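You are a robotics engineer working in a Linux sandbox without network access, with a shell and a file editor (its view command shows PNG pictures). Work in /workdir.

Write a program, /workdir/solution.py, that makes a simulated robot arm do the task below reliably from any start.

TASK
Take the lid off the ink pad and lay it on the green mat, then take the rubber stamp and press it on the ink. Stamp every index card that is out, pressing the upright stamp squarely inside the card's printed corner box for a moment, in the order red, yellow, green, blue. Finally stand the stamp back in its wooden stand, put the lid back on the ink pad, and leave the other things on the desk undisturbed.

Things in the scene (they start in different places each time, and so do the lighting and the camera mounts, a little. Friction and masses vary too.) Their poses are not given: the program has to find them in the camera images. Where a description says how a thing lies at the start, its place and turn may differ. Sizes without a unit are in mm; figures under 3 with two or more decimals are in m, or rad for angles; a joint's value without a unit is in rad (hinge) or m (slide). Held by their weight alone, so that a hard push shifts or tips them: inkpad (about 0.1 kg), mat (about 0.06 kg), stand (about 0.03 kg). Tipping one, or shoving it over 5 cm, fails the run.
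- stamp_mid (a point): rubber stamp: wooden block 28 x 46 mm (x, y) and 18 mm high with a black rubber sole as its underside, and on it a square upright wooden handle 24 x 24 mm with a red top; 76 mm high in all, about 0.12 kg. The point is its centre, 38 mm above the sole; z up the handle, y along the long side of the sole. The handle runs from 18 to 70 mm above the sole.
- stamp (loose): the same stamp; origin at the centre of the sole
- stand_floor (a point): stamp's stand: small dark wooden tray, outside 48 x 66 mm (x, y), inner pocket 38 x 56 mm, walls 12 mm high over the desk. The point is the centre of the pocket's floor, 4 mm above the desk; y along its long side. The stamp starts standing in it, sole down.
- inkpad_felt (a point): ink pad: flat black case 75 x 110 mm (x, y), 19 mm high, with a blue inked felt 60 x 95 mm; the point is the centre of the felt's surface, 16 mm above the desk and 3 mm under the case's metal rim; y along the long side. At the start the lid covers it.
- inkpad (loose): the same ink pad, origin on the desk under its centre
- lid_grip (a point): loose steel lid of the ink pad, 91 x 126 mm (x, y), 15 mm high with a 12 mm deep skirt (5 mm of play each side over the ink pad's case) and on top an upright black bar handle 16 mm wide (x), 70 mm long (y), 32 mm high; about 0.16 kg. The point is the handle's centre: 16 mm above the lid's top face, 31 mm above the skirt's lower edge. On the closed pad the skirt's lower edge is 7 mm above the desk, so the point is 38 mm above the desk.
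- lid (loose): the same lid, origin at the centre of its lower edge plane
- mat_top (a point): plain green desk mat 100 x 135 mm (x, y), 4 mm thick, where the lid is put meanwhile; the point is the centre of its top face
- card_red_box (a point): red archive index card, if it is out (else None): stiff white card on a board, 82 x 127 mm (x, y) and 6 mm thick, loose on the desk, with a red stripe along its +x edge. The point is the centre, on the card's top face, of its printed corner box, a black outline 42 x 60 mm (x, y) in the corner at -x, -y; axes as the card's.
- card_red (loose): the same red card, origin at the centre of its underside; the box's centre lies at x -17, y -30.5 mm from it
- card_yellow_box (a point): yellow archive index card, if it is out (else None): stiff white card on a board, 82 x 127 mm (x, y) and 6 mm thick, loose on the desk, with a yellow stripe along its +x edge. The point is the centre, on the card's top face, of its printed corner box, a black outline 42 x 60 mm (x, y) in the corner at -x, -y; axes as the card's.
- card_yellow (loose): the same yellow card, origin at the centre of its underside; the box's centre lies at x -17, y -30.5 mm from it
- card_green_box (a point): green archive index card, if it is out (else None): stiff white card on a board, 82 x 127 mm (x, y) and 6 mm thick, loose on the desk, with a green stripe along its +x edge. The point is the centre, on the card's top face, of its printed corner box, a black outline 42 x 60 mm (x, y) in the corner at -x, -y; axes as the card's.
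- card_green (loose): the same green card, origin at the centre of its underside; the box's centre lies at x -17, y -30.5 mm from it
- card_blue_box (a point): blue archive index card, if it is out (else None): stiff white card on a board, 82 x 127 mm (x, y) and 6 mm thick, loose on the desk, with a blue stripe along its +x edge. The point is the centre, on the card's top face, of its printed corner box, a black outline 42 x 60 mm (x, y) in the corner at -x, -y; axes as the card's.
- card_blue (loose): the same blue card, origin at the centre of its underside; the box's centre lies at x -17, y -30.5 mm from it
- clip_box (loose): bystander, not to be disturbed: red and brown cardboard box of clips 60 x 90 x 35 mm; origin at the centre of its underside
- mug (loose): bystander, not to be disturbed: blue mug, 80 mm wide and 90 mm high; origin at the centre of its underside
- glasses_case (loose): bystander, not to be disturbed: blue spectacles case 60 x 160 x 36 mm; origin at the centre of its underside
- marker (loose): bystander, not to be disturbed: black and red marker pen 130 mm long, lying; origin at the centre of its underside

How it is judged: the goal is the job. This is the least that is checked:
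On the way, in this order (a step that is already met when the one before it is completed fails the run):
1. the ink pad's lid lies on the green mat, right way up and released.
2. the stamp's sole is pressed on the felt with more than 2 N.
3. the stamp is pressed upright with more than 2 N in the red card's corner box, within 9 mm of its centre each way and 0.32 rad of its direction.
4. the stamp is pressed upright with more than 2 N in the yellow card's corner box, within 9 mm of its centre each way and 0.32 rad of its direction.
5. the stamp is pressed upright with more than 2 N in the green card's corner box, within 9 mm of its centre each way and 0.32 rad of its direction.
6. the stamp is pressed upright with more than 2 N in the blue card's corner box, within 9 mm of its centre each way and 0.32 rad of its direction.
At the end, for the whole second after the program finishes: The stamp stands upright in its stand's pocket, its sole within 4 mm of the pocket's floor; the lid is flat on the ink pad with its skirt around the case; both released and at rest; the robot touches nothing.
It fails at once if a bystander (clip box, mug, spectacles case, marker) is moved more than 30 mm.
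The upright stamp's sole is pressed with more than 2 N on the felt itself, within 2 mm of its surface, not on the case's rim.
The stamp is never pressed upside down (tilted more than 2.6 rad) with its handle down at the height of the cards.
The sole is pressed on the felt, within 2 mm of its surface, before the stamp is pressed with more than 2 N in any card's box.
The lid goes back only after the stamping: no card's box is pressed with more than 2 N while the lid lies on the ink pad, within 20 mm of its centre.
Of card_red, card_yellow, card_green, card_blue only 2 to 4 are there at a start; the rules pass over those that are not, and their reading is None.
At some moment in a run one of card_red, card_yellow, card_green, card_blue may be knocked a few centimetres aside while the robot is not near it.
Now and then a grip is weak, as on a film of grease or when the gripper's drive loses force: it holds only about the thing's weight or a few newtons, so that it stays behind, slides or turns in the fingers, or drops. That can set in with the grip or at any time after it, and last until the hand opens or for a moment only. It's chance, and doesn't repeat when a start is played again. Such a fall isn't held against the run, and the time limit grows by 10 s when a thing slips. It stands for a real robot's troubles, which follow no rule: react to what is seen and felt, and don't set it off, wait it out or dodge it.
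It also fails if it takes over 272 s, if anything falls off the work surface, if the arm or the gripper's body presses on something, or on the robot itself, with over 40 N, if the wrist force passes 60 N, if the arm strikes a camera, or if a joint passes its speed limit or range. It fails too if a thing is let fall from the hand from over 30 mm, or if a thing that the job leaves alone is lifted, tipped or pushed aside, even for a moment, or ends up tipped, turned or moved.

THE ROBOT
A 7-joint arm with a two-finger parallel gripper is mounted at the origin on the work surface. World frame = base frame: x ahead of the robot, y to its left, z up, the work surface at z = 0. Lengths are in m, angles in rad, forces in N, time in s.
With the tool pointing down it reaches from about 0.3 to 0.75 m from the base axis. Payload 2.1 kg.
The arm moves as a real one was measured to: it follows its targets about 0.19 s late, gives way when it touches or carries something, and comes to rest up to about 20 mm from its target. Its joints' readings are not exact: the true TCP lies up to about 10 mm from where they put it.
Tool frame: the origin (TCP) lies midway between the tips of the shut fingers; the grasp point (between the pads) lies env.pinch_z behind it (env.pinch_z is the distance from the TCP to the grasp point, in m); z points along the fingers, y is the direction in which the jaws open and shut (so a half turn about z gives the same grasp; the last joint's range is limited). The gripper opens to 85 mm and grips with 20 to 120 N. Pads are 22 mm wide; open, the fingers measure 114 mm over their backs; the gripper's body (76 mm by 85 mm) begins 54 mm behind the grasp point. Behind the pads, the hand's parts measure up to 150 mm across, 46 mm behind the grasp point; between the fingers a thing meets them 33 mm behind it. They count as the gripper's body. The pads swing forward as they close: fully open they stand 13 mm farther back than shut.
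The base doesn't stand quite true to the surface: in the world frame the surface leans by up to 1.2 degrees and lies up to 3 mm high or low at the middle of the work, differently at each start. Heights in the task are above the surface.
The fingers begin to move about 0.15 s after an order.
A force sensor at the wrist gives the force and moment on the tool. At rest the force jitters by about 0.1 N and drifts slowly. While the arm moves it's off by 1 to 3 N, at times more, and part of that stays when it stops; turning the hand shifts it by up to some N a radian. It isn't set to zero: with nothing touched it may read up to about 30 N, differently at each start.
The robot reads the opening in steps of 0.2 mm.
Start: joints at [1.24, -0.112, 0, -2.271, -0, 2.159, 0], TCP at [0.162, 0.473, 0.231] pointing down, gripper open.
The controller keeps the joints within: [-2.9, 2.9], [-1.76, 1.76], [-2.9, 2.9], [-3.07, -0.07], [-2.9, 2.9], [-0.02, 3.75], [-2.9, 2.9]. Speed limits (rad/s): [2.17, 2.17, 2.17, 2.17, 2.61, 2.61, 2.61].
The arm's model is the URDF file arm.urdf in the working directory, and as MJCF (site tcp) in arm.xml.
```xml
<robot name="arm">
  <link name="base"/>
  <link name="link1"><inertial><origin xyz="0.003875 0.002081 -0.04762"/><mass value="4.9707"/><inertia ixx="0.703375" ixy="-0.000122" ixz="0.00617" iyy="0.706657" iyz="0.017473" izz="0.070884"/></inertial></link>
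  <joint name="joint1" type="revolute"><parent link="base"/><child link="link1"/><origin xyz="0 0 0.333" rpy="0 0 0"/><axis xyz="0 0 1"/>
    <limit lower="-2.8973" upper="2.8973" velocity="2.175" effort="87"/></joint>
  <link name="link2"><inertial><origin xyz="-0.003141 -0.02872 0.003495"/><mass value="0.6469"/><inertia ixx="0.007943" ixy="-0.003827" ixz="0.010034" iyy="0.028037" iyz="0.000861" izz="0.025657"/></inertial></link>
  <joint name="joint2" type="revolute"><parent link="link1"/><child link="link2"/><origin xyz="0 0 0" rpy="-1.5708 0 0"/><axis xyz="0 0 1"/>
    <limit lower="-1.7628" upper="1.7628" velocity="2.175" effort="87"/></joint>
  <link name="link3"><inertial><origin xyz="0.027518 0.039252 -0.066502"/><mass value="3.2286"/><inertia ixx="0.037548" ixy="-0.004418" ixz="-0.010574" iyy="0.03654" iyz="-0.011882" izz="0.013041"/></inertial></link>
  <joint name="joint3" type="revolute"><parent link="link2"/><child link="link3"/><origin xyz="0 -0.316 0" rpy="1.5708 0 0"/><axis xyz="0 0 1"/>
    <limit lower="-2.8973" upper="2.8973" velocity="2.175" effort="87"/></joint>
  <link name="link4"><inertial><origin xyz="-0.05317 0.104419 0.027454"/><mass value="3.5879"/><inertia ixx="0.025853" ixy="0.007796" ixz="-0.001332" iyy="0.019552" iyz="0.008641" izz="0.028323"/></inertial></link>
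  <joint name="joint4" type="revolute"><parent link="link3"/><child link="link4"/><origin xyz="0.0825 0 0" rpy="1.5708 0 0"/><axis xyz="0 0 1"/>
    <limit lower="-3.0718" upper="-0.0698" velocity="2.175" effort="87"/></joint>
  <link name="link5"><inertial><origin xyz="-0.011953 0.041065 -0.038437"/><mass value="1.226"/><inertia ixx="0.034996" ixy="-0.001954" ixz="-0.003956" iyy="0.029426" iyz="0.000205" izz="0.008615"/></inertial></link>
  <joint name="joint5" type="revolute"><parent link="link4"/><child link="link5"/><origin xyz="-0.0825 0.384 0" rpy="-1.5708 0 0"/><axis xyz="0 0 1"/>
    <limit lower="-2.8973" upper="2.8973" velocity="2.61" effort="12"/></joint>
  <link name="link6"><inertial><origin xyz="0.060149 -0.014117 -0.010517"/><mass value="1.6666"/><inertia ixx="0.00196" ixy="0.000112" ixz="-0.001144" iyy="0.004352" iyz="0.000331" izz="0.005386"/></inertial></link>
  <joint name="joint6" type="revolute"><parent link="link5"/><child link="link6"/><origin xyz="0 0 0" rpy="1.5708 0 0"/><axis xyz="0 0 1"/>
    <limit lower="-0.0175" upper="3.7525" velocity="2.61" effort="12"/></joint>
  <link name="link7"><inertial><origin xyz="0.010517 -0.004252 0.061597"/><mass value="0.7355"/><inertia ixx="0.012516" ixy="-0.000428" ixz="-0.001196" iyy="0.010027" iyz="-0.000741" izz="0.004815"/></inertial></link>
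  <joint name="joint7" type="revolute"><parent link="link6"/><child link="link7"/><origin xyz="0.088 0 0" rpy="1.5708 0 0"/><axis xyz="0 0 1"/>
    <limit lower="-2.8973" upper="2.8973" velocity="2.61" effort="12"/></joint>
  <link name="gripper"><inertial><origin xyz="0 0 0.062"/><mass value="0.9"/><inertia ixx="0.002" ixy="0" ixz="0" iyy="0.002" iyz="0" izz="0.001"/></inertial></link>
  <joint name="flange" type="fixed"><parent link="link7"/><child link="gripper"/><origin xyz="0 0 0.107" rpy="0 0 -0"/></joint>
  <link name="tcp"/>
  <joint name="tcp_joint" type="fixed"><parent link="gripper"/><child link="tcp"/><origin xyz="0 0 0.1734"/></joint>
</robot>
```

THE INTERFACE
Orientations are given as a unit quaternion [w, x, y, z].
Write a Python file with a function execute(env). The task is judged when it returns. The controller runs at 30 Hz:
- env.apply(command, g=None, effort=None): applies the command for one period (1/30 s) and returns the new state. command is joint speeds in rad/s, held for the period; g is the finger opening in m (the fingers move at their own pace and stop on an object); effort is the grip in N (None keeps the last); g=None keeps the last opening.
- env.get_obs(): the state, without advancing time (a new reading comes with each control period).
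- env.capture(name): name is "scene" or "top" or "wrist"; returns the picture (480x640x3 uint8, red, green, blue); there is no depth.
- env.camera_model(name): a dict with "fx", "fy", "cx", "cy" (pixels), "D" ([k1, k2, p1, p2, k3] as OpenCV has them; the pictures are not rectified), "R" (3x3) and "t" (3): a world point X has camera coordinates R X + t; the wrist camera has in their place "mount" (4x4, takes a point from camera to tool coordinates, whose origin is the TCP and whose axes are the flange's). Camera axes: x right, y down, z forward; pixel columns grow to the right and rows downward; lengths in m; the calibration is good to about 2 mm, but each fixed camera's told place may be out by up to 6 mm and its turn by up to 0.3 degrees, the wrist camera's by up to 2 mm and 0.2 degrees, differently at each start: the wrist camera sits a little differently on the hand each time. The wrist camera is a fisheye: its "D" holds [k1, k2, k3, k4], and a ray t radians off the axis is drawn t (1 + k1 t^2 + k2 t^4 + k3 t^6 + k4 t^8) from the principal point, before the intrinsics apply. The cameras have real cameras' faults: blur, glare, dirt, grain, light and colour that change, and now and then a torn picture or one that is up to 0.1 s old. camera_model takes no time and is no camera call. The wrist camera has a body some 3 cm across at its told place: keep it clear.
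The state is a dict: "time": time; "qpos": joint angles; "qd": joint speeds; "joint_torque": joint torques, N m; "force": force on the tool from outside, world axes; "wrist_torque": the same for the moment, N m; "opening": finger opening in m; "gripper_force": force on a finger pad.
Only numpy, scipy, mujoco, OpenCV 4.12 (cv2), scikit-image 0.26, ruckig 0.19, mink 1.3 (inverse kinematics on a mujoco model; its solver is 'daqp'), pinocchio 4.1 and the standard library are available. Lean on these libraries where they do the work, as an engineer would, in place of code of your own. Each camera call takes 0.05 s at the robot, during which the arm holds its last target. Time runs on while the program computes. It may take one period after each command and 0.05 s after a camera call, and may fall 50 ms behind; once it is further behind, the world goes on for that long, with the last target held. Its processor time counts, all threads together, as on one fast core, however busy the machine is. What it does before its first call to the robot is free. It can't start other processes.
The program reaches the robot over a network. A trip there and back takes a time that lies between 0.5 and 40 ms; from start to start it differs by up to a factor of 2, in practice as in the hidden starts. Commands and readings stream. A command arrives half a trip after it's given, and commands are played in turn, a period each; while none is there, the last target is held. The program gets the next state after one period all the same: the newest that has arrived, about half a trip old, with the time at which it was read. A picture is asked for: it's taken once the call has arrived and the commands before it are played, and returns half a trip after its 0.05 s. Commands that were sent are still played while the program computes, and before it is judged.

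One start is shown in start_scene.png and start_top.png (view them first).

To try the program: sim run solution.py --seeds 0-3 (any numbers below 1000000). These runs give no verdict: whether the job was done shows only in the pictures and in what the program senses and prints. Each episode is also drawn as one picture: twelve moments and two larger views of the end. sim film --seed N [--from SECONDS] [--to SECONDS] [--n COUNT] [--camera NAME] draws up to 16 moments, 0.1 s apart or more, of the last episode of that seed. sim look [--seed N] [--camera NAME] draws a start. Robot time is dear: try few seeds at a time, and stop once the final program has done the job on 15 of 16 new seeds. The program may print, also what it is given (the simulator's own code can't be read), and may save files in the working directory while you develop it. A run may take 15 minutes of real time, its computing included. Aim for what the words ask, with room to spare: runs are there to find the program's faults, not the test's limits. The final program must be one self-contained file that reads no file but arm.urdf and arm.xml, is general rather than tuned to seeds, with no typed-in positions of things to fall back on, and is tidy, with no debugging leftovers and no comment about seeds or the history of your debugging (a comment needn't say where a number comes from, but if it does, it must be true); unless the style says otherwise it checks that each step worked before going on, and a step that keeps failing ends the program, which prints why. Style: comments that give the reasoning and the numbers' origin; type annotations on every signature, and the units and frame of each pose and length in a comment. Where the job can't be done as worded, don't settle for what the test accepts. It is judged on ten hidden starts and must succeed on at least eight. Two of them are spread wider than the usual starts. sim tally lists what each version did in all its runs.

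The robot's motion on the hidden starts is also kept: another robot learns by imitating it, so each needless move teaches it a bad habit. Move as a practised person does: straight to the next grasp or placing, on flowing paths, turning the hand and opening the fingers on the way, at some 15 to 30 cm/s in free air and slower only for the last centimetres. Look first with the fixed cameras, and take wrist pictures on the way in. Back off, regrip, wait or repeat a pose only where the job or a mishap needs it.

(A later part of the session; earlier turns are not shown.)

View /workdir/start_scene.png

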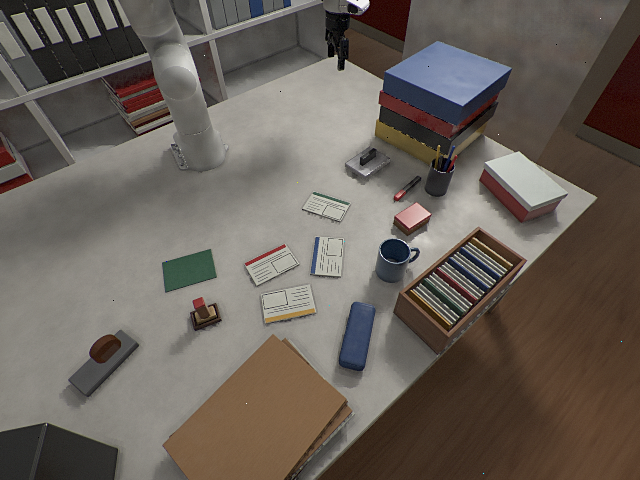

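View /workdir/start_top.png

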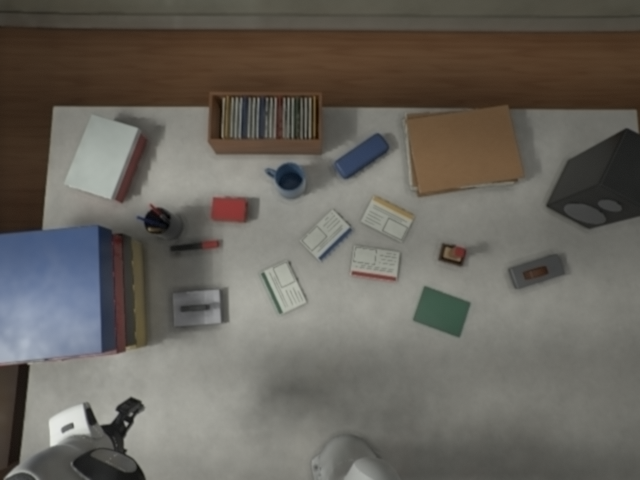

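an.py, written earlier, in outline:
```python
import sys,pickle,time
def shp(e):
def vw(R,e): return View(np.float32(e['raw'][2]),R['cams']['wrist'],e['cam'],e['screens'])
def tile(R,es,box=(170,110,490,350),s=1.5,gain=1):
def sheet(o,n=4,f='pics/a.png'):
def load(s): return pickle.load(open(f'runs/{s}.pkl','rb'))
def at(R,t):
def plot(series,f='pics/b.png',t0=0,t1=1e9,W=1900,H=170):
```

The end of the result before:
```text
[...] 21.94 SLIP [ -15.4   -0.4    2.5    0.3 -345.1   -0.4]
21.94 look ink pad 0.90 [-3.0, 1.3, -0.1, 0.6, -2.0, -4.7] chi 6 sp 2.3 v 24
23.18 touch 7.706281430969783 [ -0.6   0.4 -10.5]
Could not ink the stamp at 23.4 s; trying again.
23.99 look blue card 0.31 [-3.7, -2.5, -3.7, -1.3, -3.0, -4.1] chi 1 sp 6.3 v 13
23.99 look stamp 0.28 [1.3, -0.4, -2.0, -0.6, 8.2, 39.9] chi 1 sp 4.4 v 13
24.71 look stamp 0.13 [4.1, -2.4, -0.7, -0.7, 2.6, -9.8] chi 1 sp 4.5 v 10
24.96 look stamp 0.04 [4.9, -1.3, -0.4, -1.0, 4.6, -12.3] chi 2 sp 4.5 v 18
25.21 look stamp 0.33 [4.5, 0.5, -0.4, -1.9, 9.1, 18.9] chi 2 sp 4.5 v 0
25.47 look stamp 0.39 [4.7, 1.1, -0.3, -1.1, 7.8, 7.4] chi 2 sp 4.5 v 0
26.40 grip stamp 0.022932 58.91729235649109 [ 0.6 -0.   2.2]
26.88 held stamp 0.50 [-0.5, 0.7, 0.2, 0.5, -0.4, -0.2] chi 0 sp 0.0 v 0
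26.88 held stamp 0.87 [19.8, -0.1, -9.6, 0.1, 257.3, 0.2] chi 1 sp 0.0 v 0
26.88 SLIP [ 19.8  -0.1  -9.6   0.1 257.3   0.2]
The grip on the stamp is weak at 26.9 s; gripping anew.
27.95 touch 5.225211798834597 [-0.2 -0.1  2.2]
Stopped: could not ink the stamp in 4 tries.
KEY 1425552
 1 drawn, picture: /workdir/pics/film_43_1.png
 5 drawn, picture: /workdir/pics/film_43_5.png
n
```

```bash
cd /workdir; python - <<'E'
from an import *
R1,R5=load(1),load(5)
b=(230,160,443,380)
def one(R,t,k=slice(None)): return tile(R,at(R,t)[k],b,1.5)
sheet([one(R1,t,slice(-1,None)) for t in (.95,1.37,1.82,2.07,11.68,13.2)]+[one(R1,t,slice(0,1)) for t in (13.95,18.23,25.17,6.69)]+[one(R5,t,slice(0,1)) for t in (8.29,12.25,15.94,19.48,21.3,21.94)]+[one(R5,t,slice(-1,None)) for t in (3.88,24.96)],6)
for o in R5['tr']:
    if 15.4<o['time']<16.8: print('%.2f %.1f %.1f z%.0f'%(o['time'],o['opening']*1e3,o['gripper_force'],o['aim'][2]*1e3),end=' | ')
K=Kinematics()
for R in(R1,R5):
  dt=[(p[3]['time']-p[1]['time']) for p in R['pics']];print(np.round(dt[:12],3))
E
```

View /workdir/pics/a.png

```text
15.42 31.2 0.0 z41 | 15.45 26.2 0.7 z41 | 15.48 23.2 58.6 z41 | 15.52 23.2 58.7 z41 | 15.55 23.2 58.9 z41 | 15.58 23.2 58.9 z41 | 15.62 23.2 58.9 z42 | 15.65 23.2 58.9 z44 | 15.68 23.2 59.0 z46 | 15.72 23.2 59.0 z48 | 15.75 23.7 17.8 z52 | 15.78 23.9 6.7 z55 | 15.82 23.9 4.4 z59 | 15.85 23.9 3.9 z64 | 15.88 23.9 3.4 z72 | 15.97 23.9 2.2 z80 | 16.01 23.9 1.7 z83 | 16.04 23.7 2.3 z86 | 16.07 19.0 0.0 z88 | 16.11 13.6 0.0 z90 | 16.14 8.3 0.0 z91 | 16.18 2.8 0.0 z91 | 16.21 0.3 0.0 z91 | 16.24 0.0 0.0 z91 | 16.27 1.4 0.0 z91 | 16.31 5.9 0.0 z90 | 16.34 10.8 0.0 z90 | 16.38 15.8 0.0 z90 | 16.41 20.7 0.0 z91 | 16.44 25.7 0.0 z92 | 16.48 30.7 0.0 z93 | 16.51 35.7 0.0 z96 | 16.54 40.7 0.0 z99 | 16.57 45.7 0.0 z102 | 16.61 50.5 0.0 z107 | 16.64 51.8 0.0 z111 | 16.68 51.9 0.0 z117 | 16.71 51.9 0.0 z123 | 16.74 51.9 0.0 z129 | 16.77 51.9 0.0 z136 | [0.05 0.05 0.06 0.05 0.05 0.05 0.05 0.06 0.05 0.05 0.05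 0.05]
[0.05 0.05 0.06 0.05 0.05 0.05 0.05 0.06 0.05 0.05 0.05 0.06]
```

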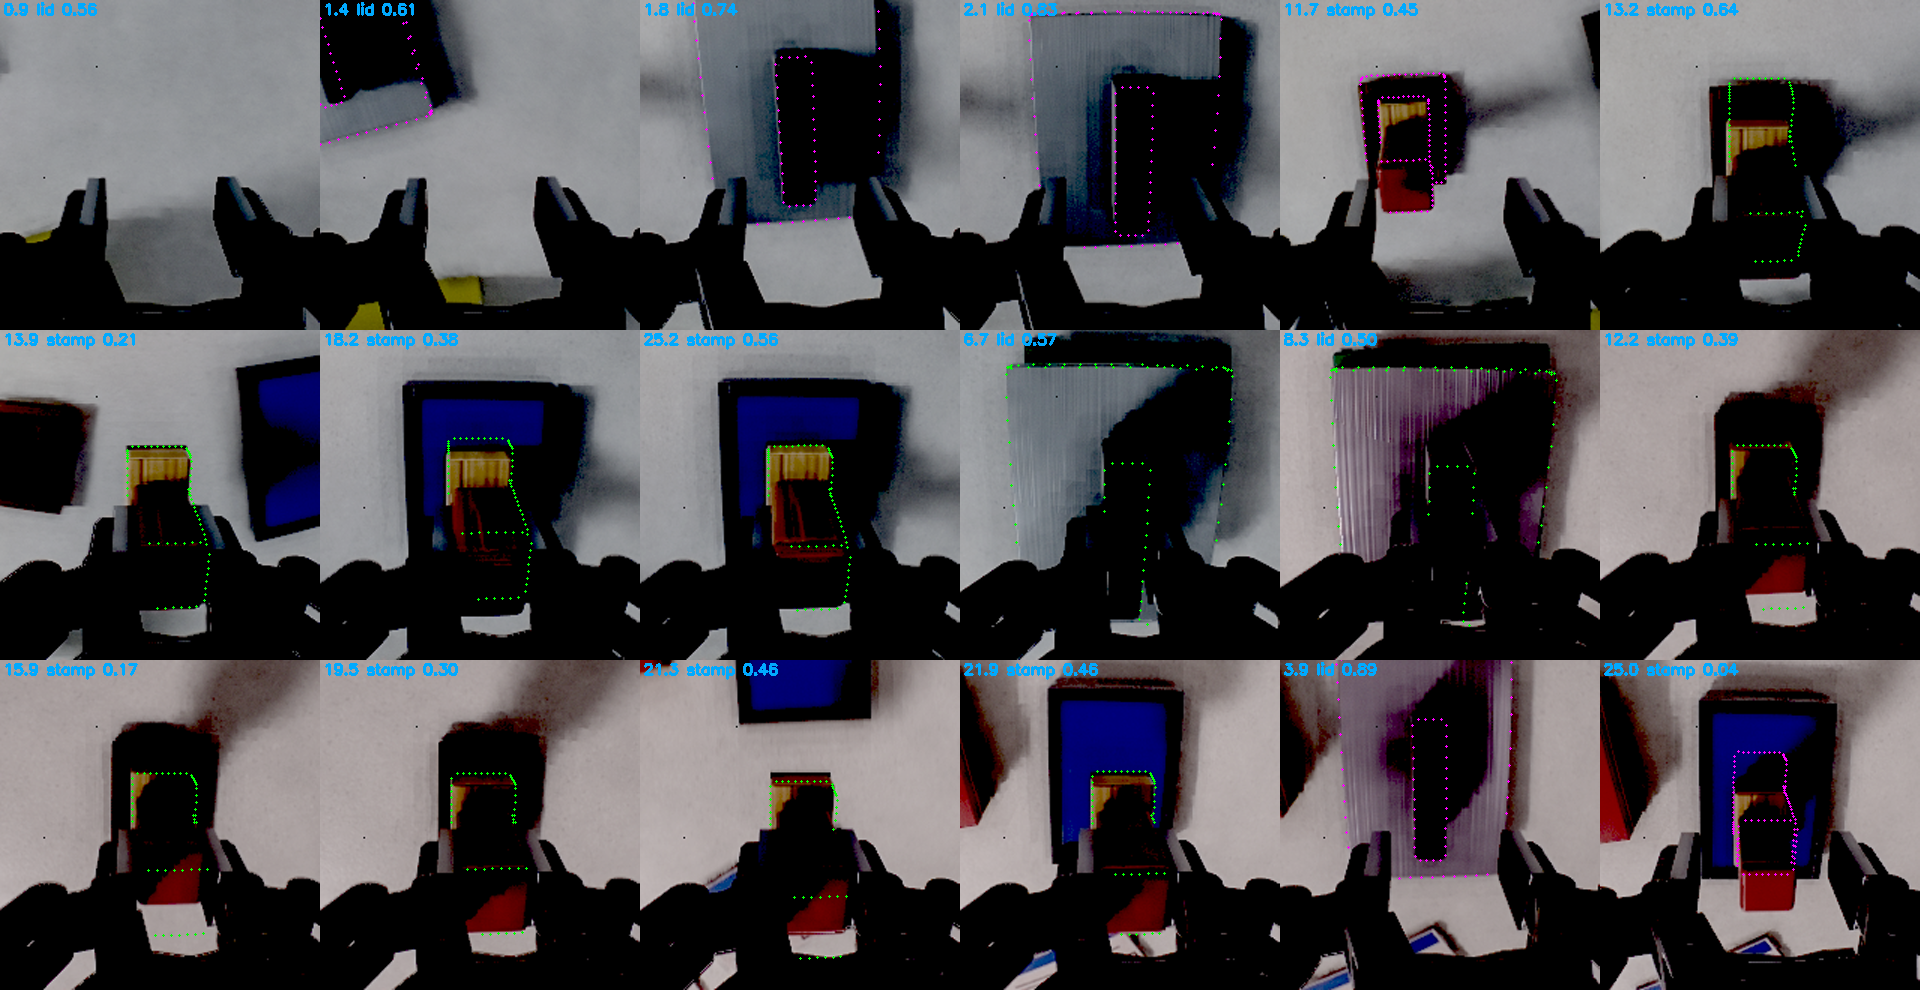

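```bash
cd /workdir; python - <<'E'
from an import *
K=Kinematics()
for s in (0,1,5):
  R=load(s);print('seed',s)
  for e in R['ev']:
    if 'card' in e['name'] and e['sup']>.6 and e['kind']=='look' and e['t']<(30 if s==0 else 18):
        c=np.linalg.inv(e['cam'])@e['pose']
        print('%.2f'%e['t'],e['name'][:6],'%.2f'%e['sup'],(e['pose'][:3,3]*1e3).round(1),'rot',(difference(e['pose'],levelled(e['pose']))[3:5]*1e3).round(),'yaw %.3f'%yaw_of(e['pose']),'v',(e['vel'][:3]*1e3).round(),'w %.2f'%e['vel'][5],'cam',(c[:3,3]*1e3).round(),'hy %.2f'%yaw_of(e['tool']))
E
```

```text
seed 0
16.85 yellow 0.84 [559.4  93.9   4.7] rot [0. 0.] yaw -1.549 v [ -33. -130.   -9.] w -0.69 cam [-35.  39. 248.] hy 0.09
17.33 yellow 1.00 [558.   94.2   4.1] rot [-1. -0.] yaw -1.551 v [ 31. -44. -24.] w 0.04 cam [ -9.  50. 225.] hy -0.01
20.01 blue c 0.94 [453.3 -72.2   2.8] rot [-2. -1.] yaw 3.101 v [ -23. -116.  -15.] w 0.77 cam [ 34. -47. 225.] hy 1.39
seed 1
1.37 red ca 0.83 [537.4 130.9   9.8] rot [2. 7.] yaw -0.084 v [ 233. -118. -106.] w 0.50 cam [-210. -259.  189.] hy 1.58
5.64 green  0.88 [655.5  34.1  -3.9] rot [3. 1.] yaw -0.725 v [ -10. -284.   -6.] w -0.22 cam [-240.  229.  315.] hy 1.44
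10.82 red ca 0.89 [526.7 117.8   1.3] rot [-3.  7.] yaw -0.068 v [ 69. 268.   0.] w 0.06 cam [-33. -36. 243.] hy 1.39
10.82 green  0.94 [669.1  28.4   3.8] rot [-8.  2.] yaw -0.742 v [ 69. 268.   0.] w 0.06 cam [-189.  -94.  223.] hy 1.39
11.20 red ca 0.69 [532.3 118.9   3.2] rot [-5. -2.] yaw -0.064 v [ 78. 255.   1.] w 0.10 cam [ -25. -132.  212.] hy 1.41
11.20 green  0.91 [674.4  29.8   5. ] rot [-6. -5.] yaw -0.735 v [ 78. 255.   1.] w 0.10 cam [-180. -194.  191.] hy 1.41
seed 5
3.08 blue c 1.00 [521.  -76.8   1.2] rot [-0. -0.] yaw -0.889 v [ 113. -253. -124.] w 0.14 cam [-91. -16. 317.] hy 1.55
3.08 red ca 0.90 [423.   57.2   1. ] rot [ 4. -3.] yaw 1.077 v [ 113. -253. -124.] w 0.14 cam [ 10. 110. 355.] hy 1.55
7.02 red ca 1.00 [429.8  65.   -1.3] rot [ 8. -1.] yaw 1.078 v [-72. 263.   0.] w -0.03 cam [-11. -30. 219.] hy 1.66
7.02 yellow 0.92 [633.7  79.3   0.2] rot [ 10. -11.] yaw 1.997 v [-72. 263.   0.] w -0.03 cam [-215.  -32.  214.] hy 1.66
7.41 red ca 0.83 [434.2  69.1  -3.3] rot [11. -9.] yaw 1.093 v [-52. 271.   6.] w -0.01 cam [ -34. -129.  195.] hy 1.65
7.41 yellow 0.96 [637.4  83.5   1.9] rot [ 17. -13.] yaw 1.995 v [-52. 271.   6.] w -0.01 cam [-238. -128.  190.] hy 1.65
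7.79 red ca 0.92 [436.7  69.5  -0.8] rot [ 10. -10.] yaw 1.088 v [-52.  94. -45.] w 0.01 cam [ -52. -200.  165.] hy 1.64
7.79 yellow 0.85 [639.5  83.2   2.4] rot [ 12. -14.] yaw 1.997 v [-52.  94. -45.] w 0.01 cam [-256. -200.  161.] hy 1.64
8.04 yellow 0.62 [638.7  82.7   2.2] rot [ 12. -12.] yaw 1.998 v [ 41.  19. -83.] w -0.03 cam [-263. -207.  136.] hy 1.64
10.58 red ca 0.61 [443.   62.8   1.4] rot [ 17. -15.] yaw 1.084 v [ 228. -131.   18.] w -0.26 cam [  -1. -183.  236.] hy 1.56
10.58 yellow 0.89 [643.8  74.8   1.8] rot [18. -8.] yaw 2.000 v [ 228. -131.   18.] w -0.26 cam [-202. -169.  239.] hy 1.56
10.93 red ca 0.61 [438.3  59.4   2. ] rot [ 12. -13.] yaw 1.081 v [  73. -119.  -33.] w -0.19 cam [  53. -160.  211.] hy 1.48
10.93 yellow 0.75 [638.3  72.3   2.7] rot [ 9. -9.] yaw 2.005 v [  73. -119.  -33.] w -0.19 cam [-145. -129.  218.] hy 1.48
17.56 red ca 0.64 [438.2  56.1   2.4] rot [  7. -12.] yaw 1.083 v [-5.  1. -5.] w 0.00 cam [  61. -187.  325.] hy 1.45
17.56 yellow 0.92 [639.1  68.7   4.2] rot [  8. -11.] yaw 2.002 v [-5.  1. -5.] w 0.00 cam [-136. -151.  335.] hy 1.45
17.81 red ca 0.61 [438.3  56.5   0. ] rot [  7. -12.] yaw 1.081 v [  22.   -8. -159.] w -0.03 cam [  52. -180.  311.] hy 1.45
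17.81 yellow 0.83 [639.   69.4   2.2] rot [  8. -11.] yaw 2.001 v [  22.   -8. -159.] w -0.03 cam [-145. -142.  318.] hy 1.45
```

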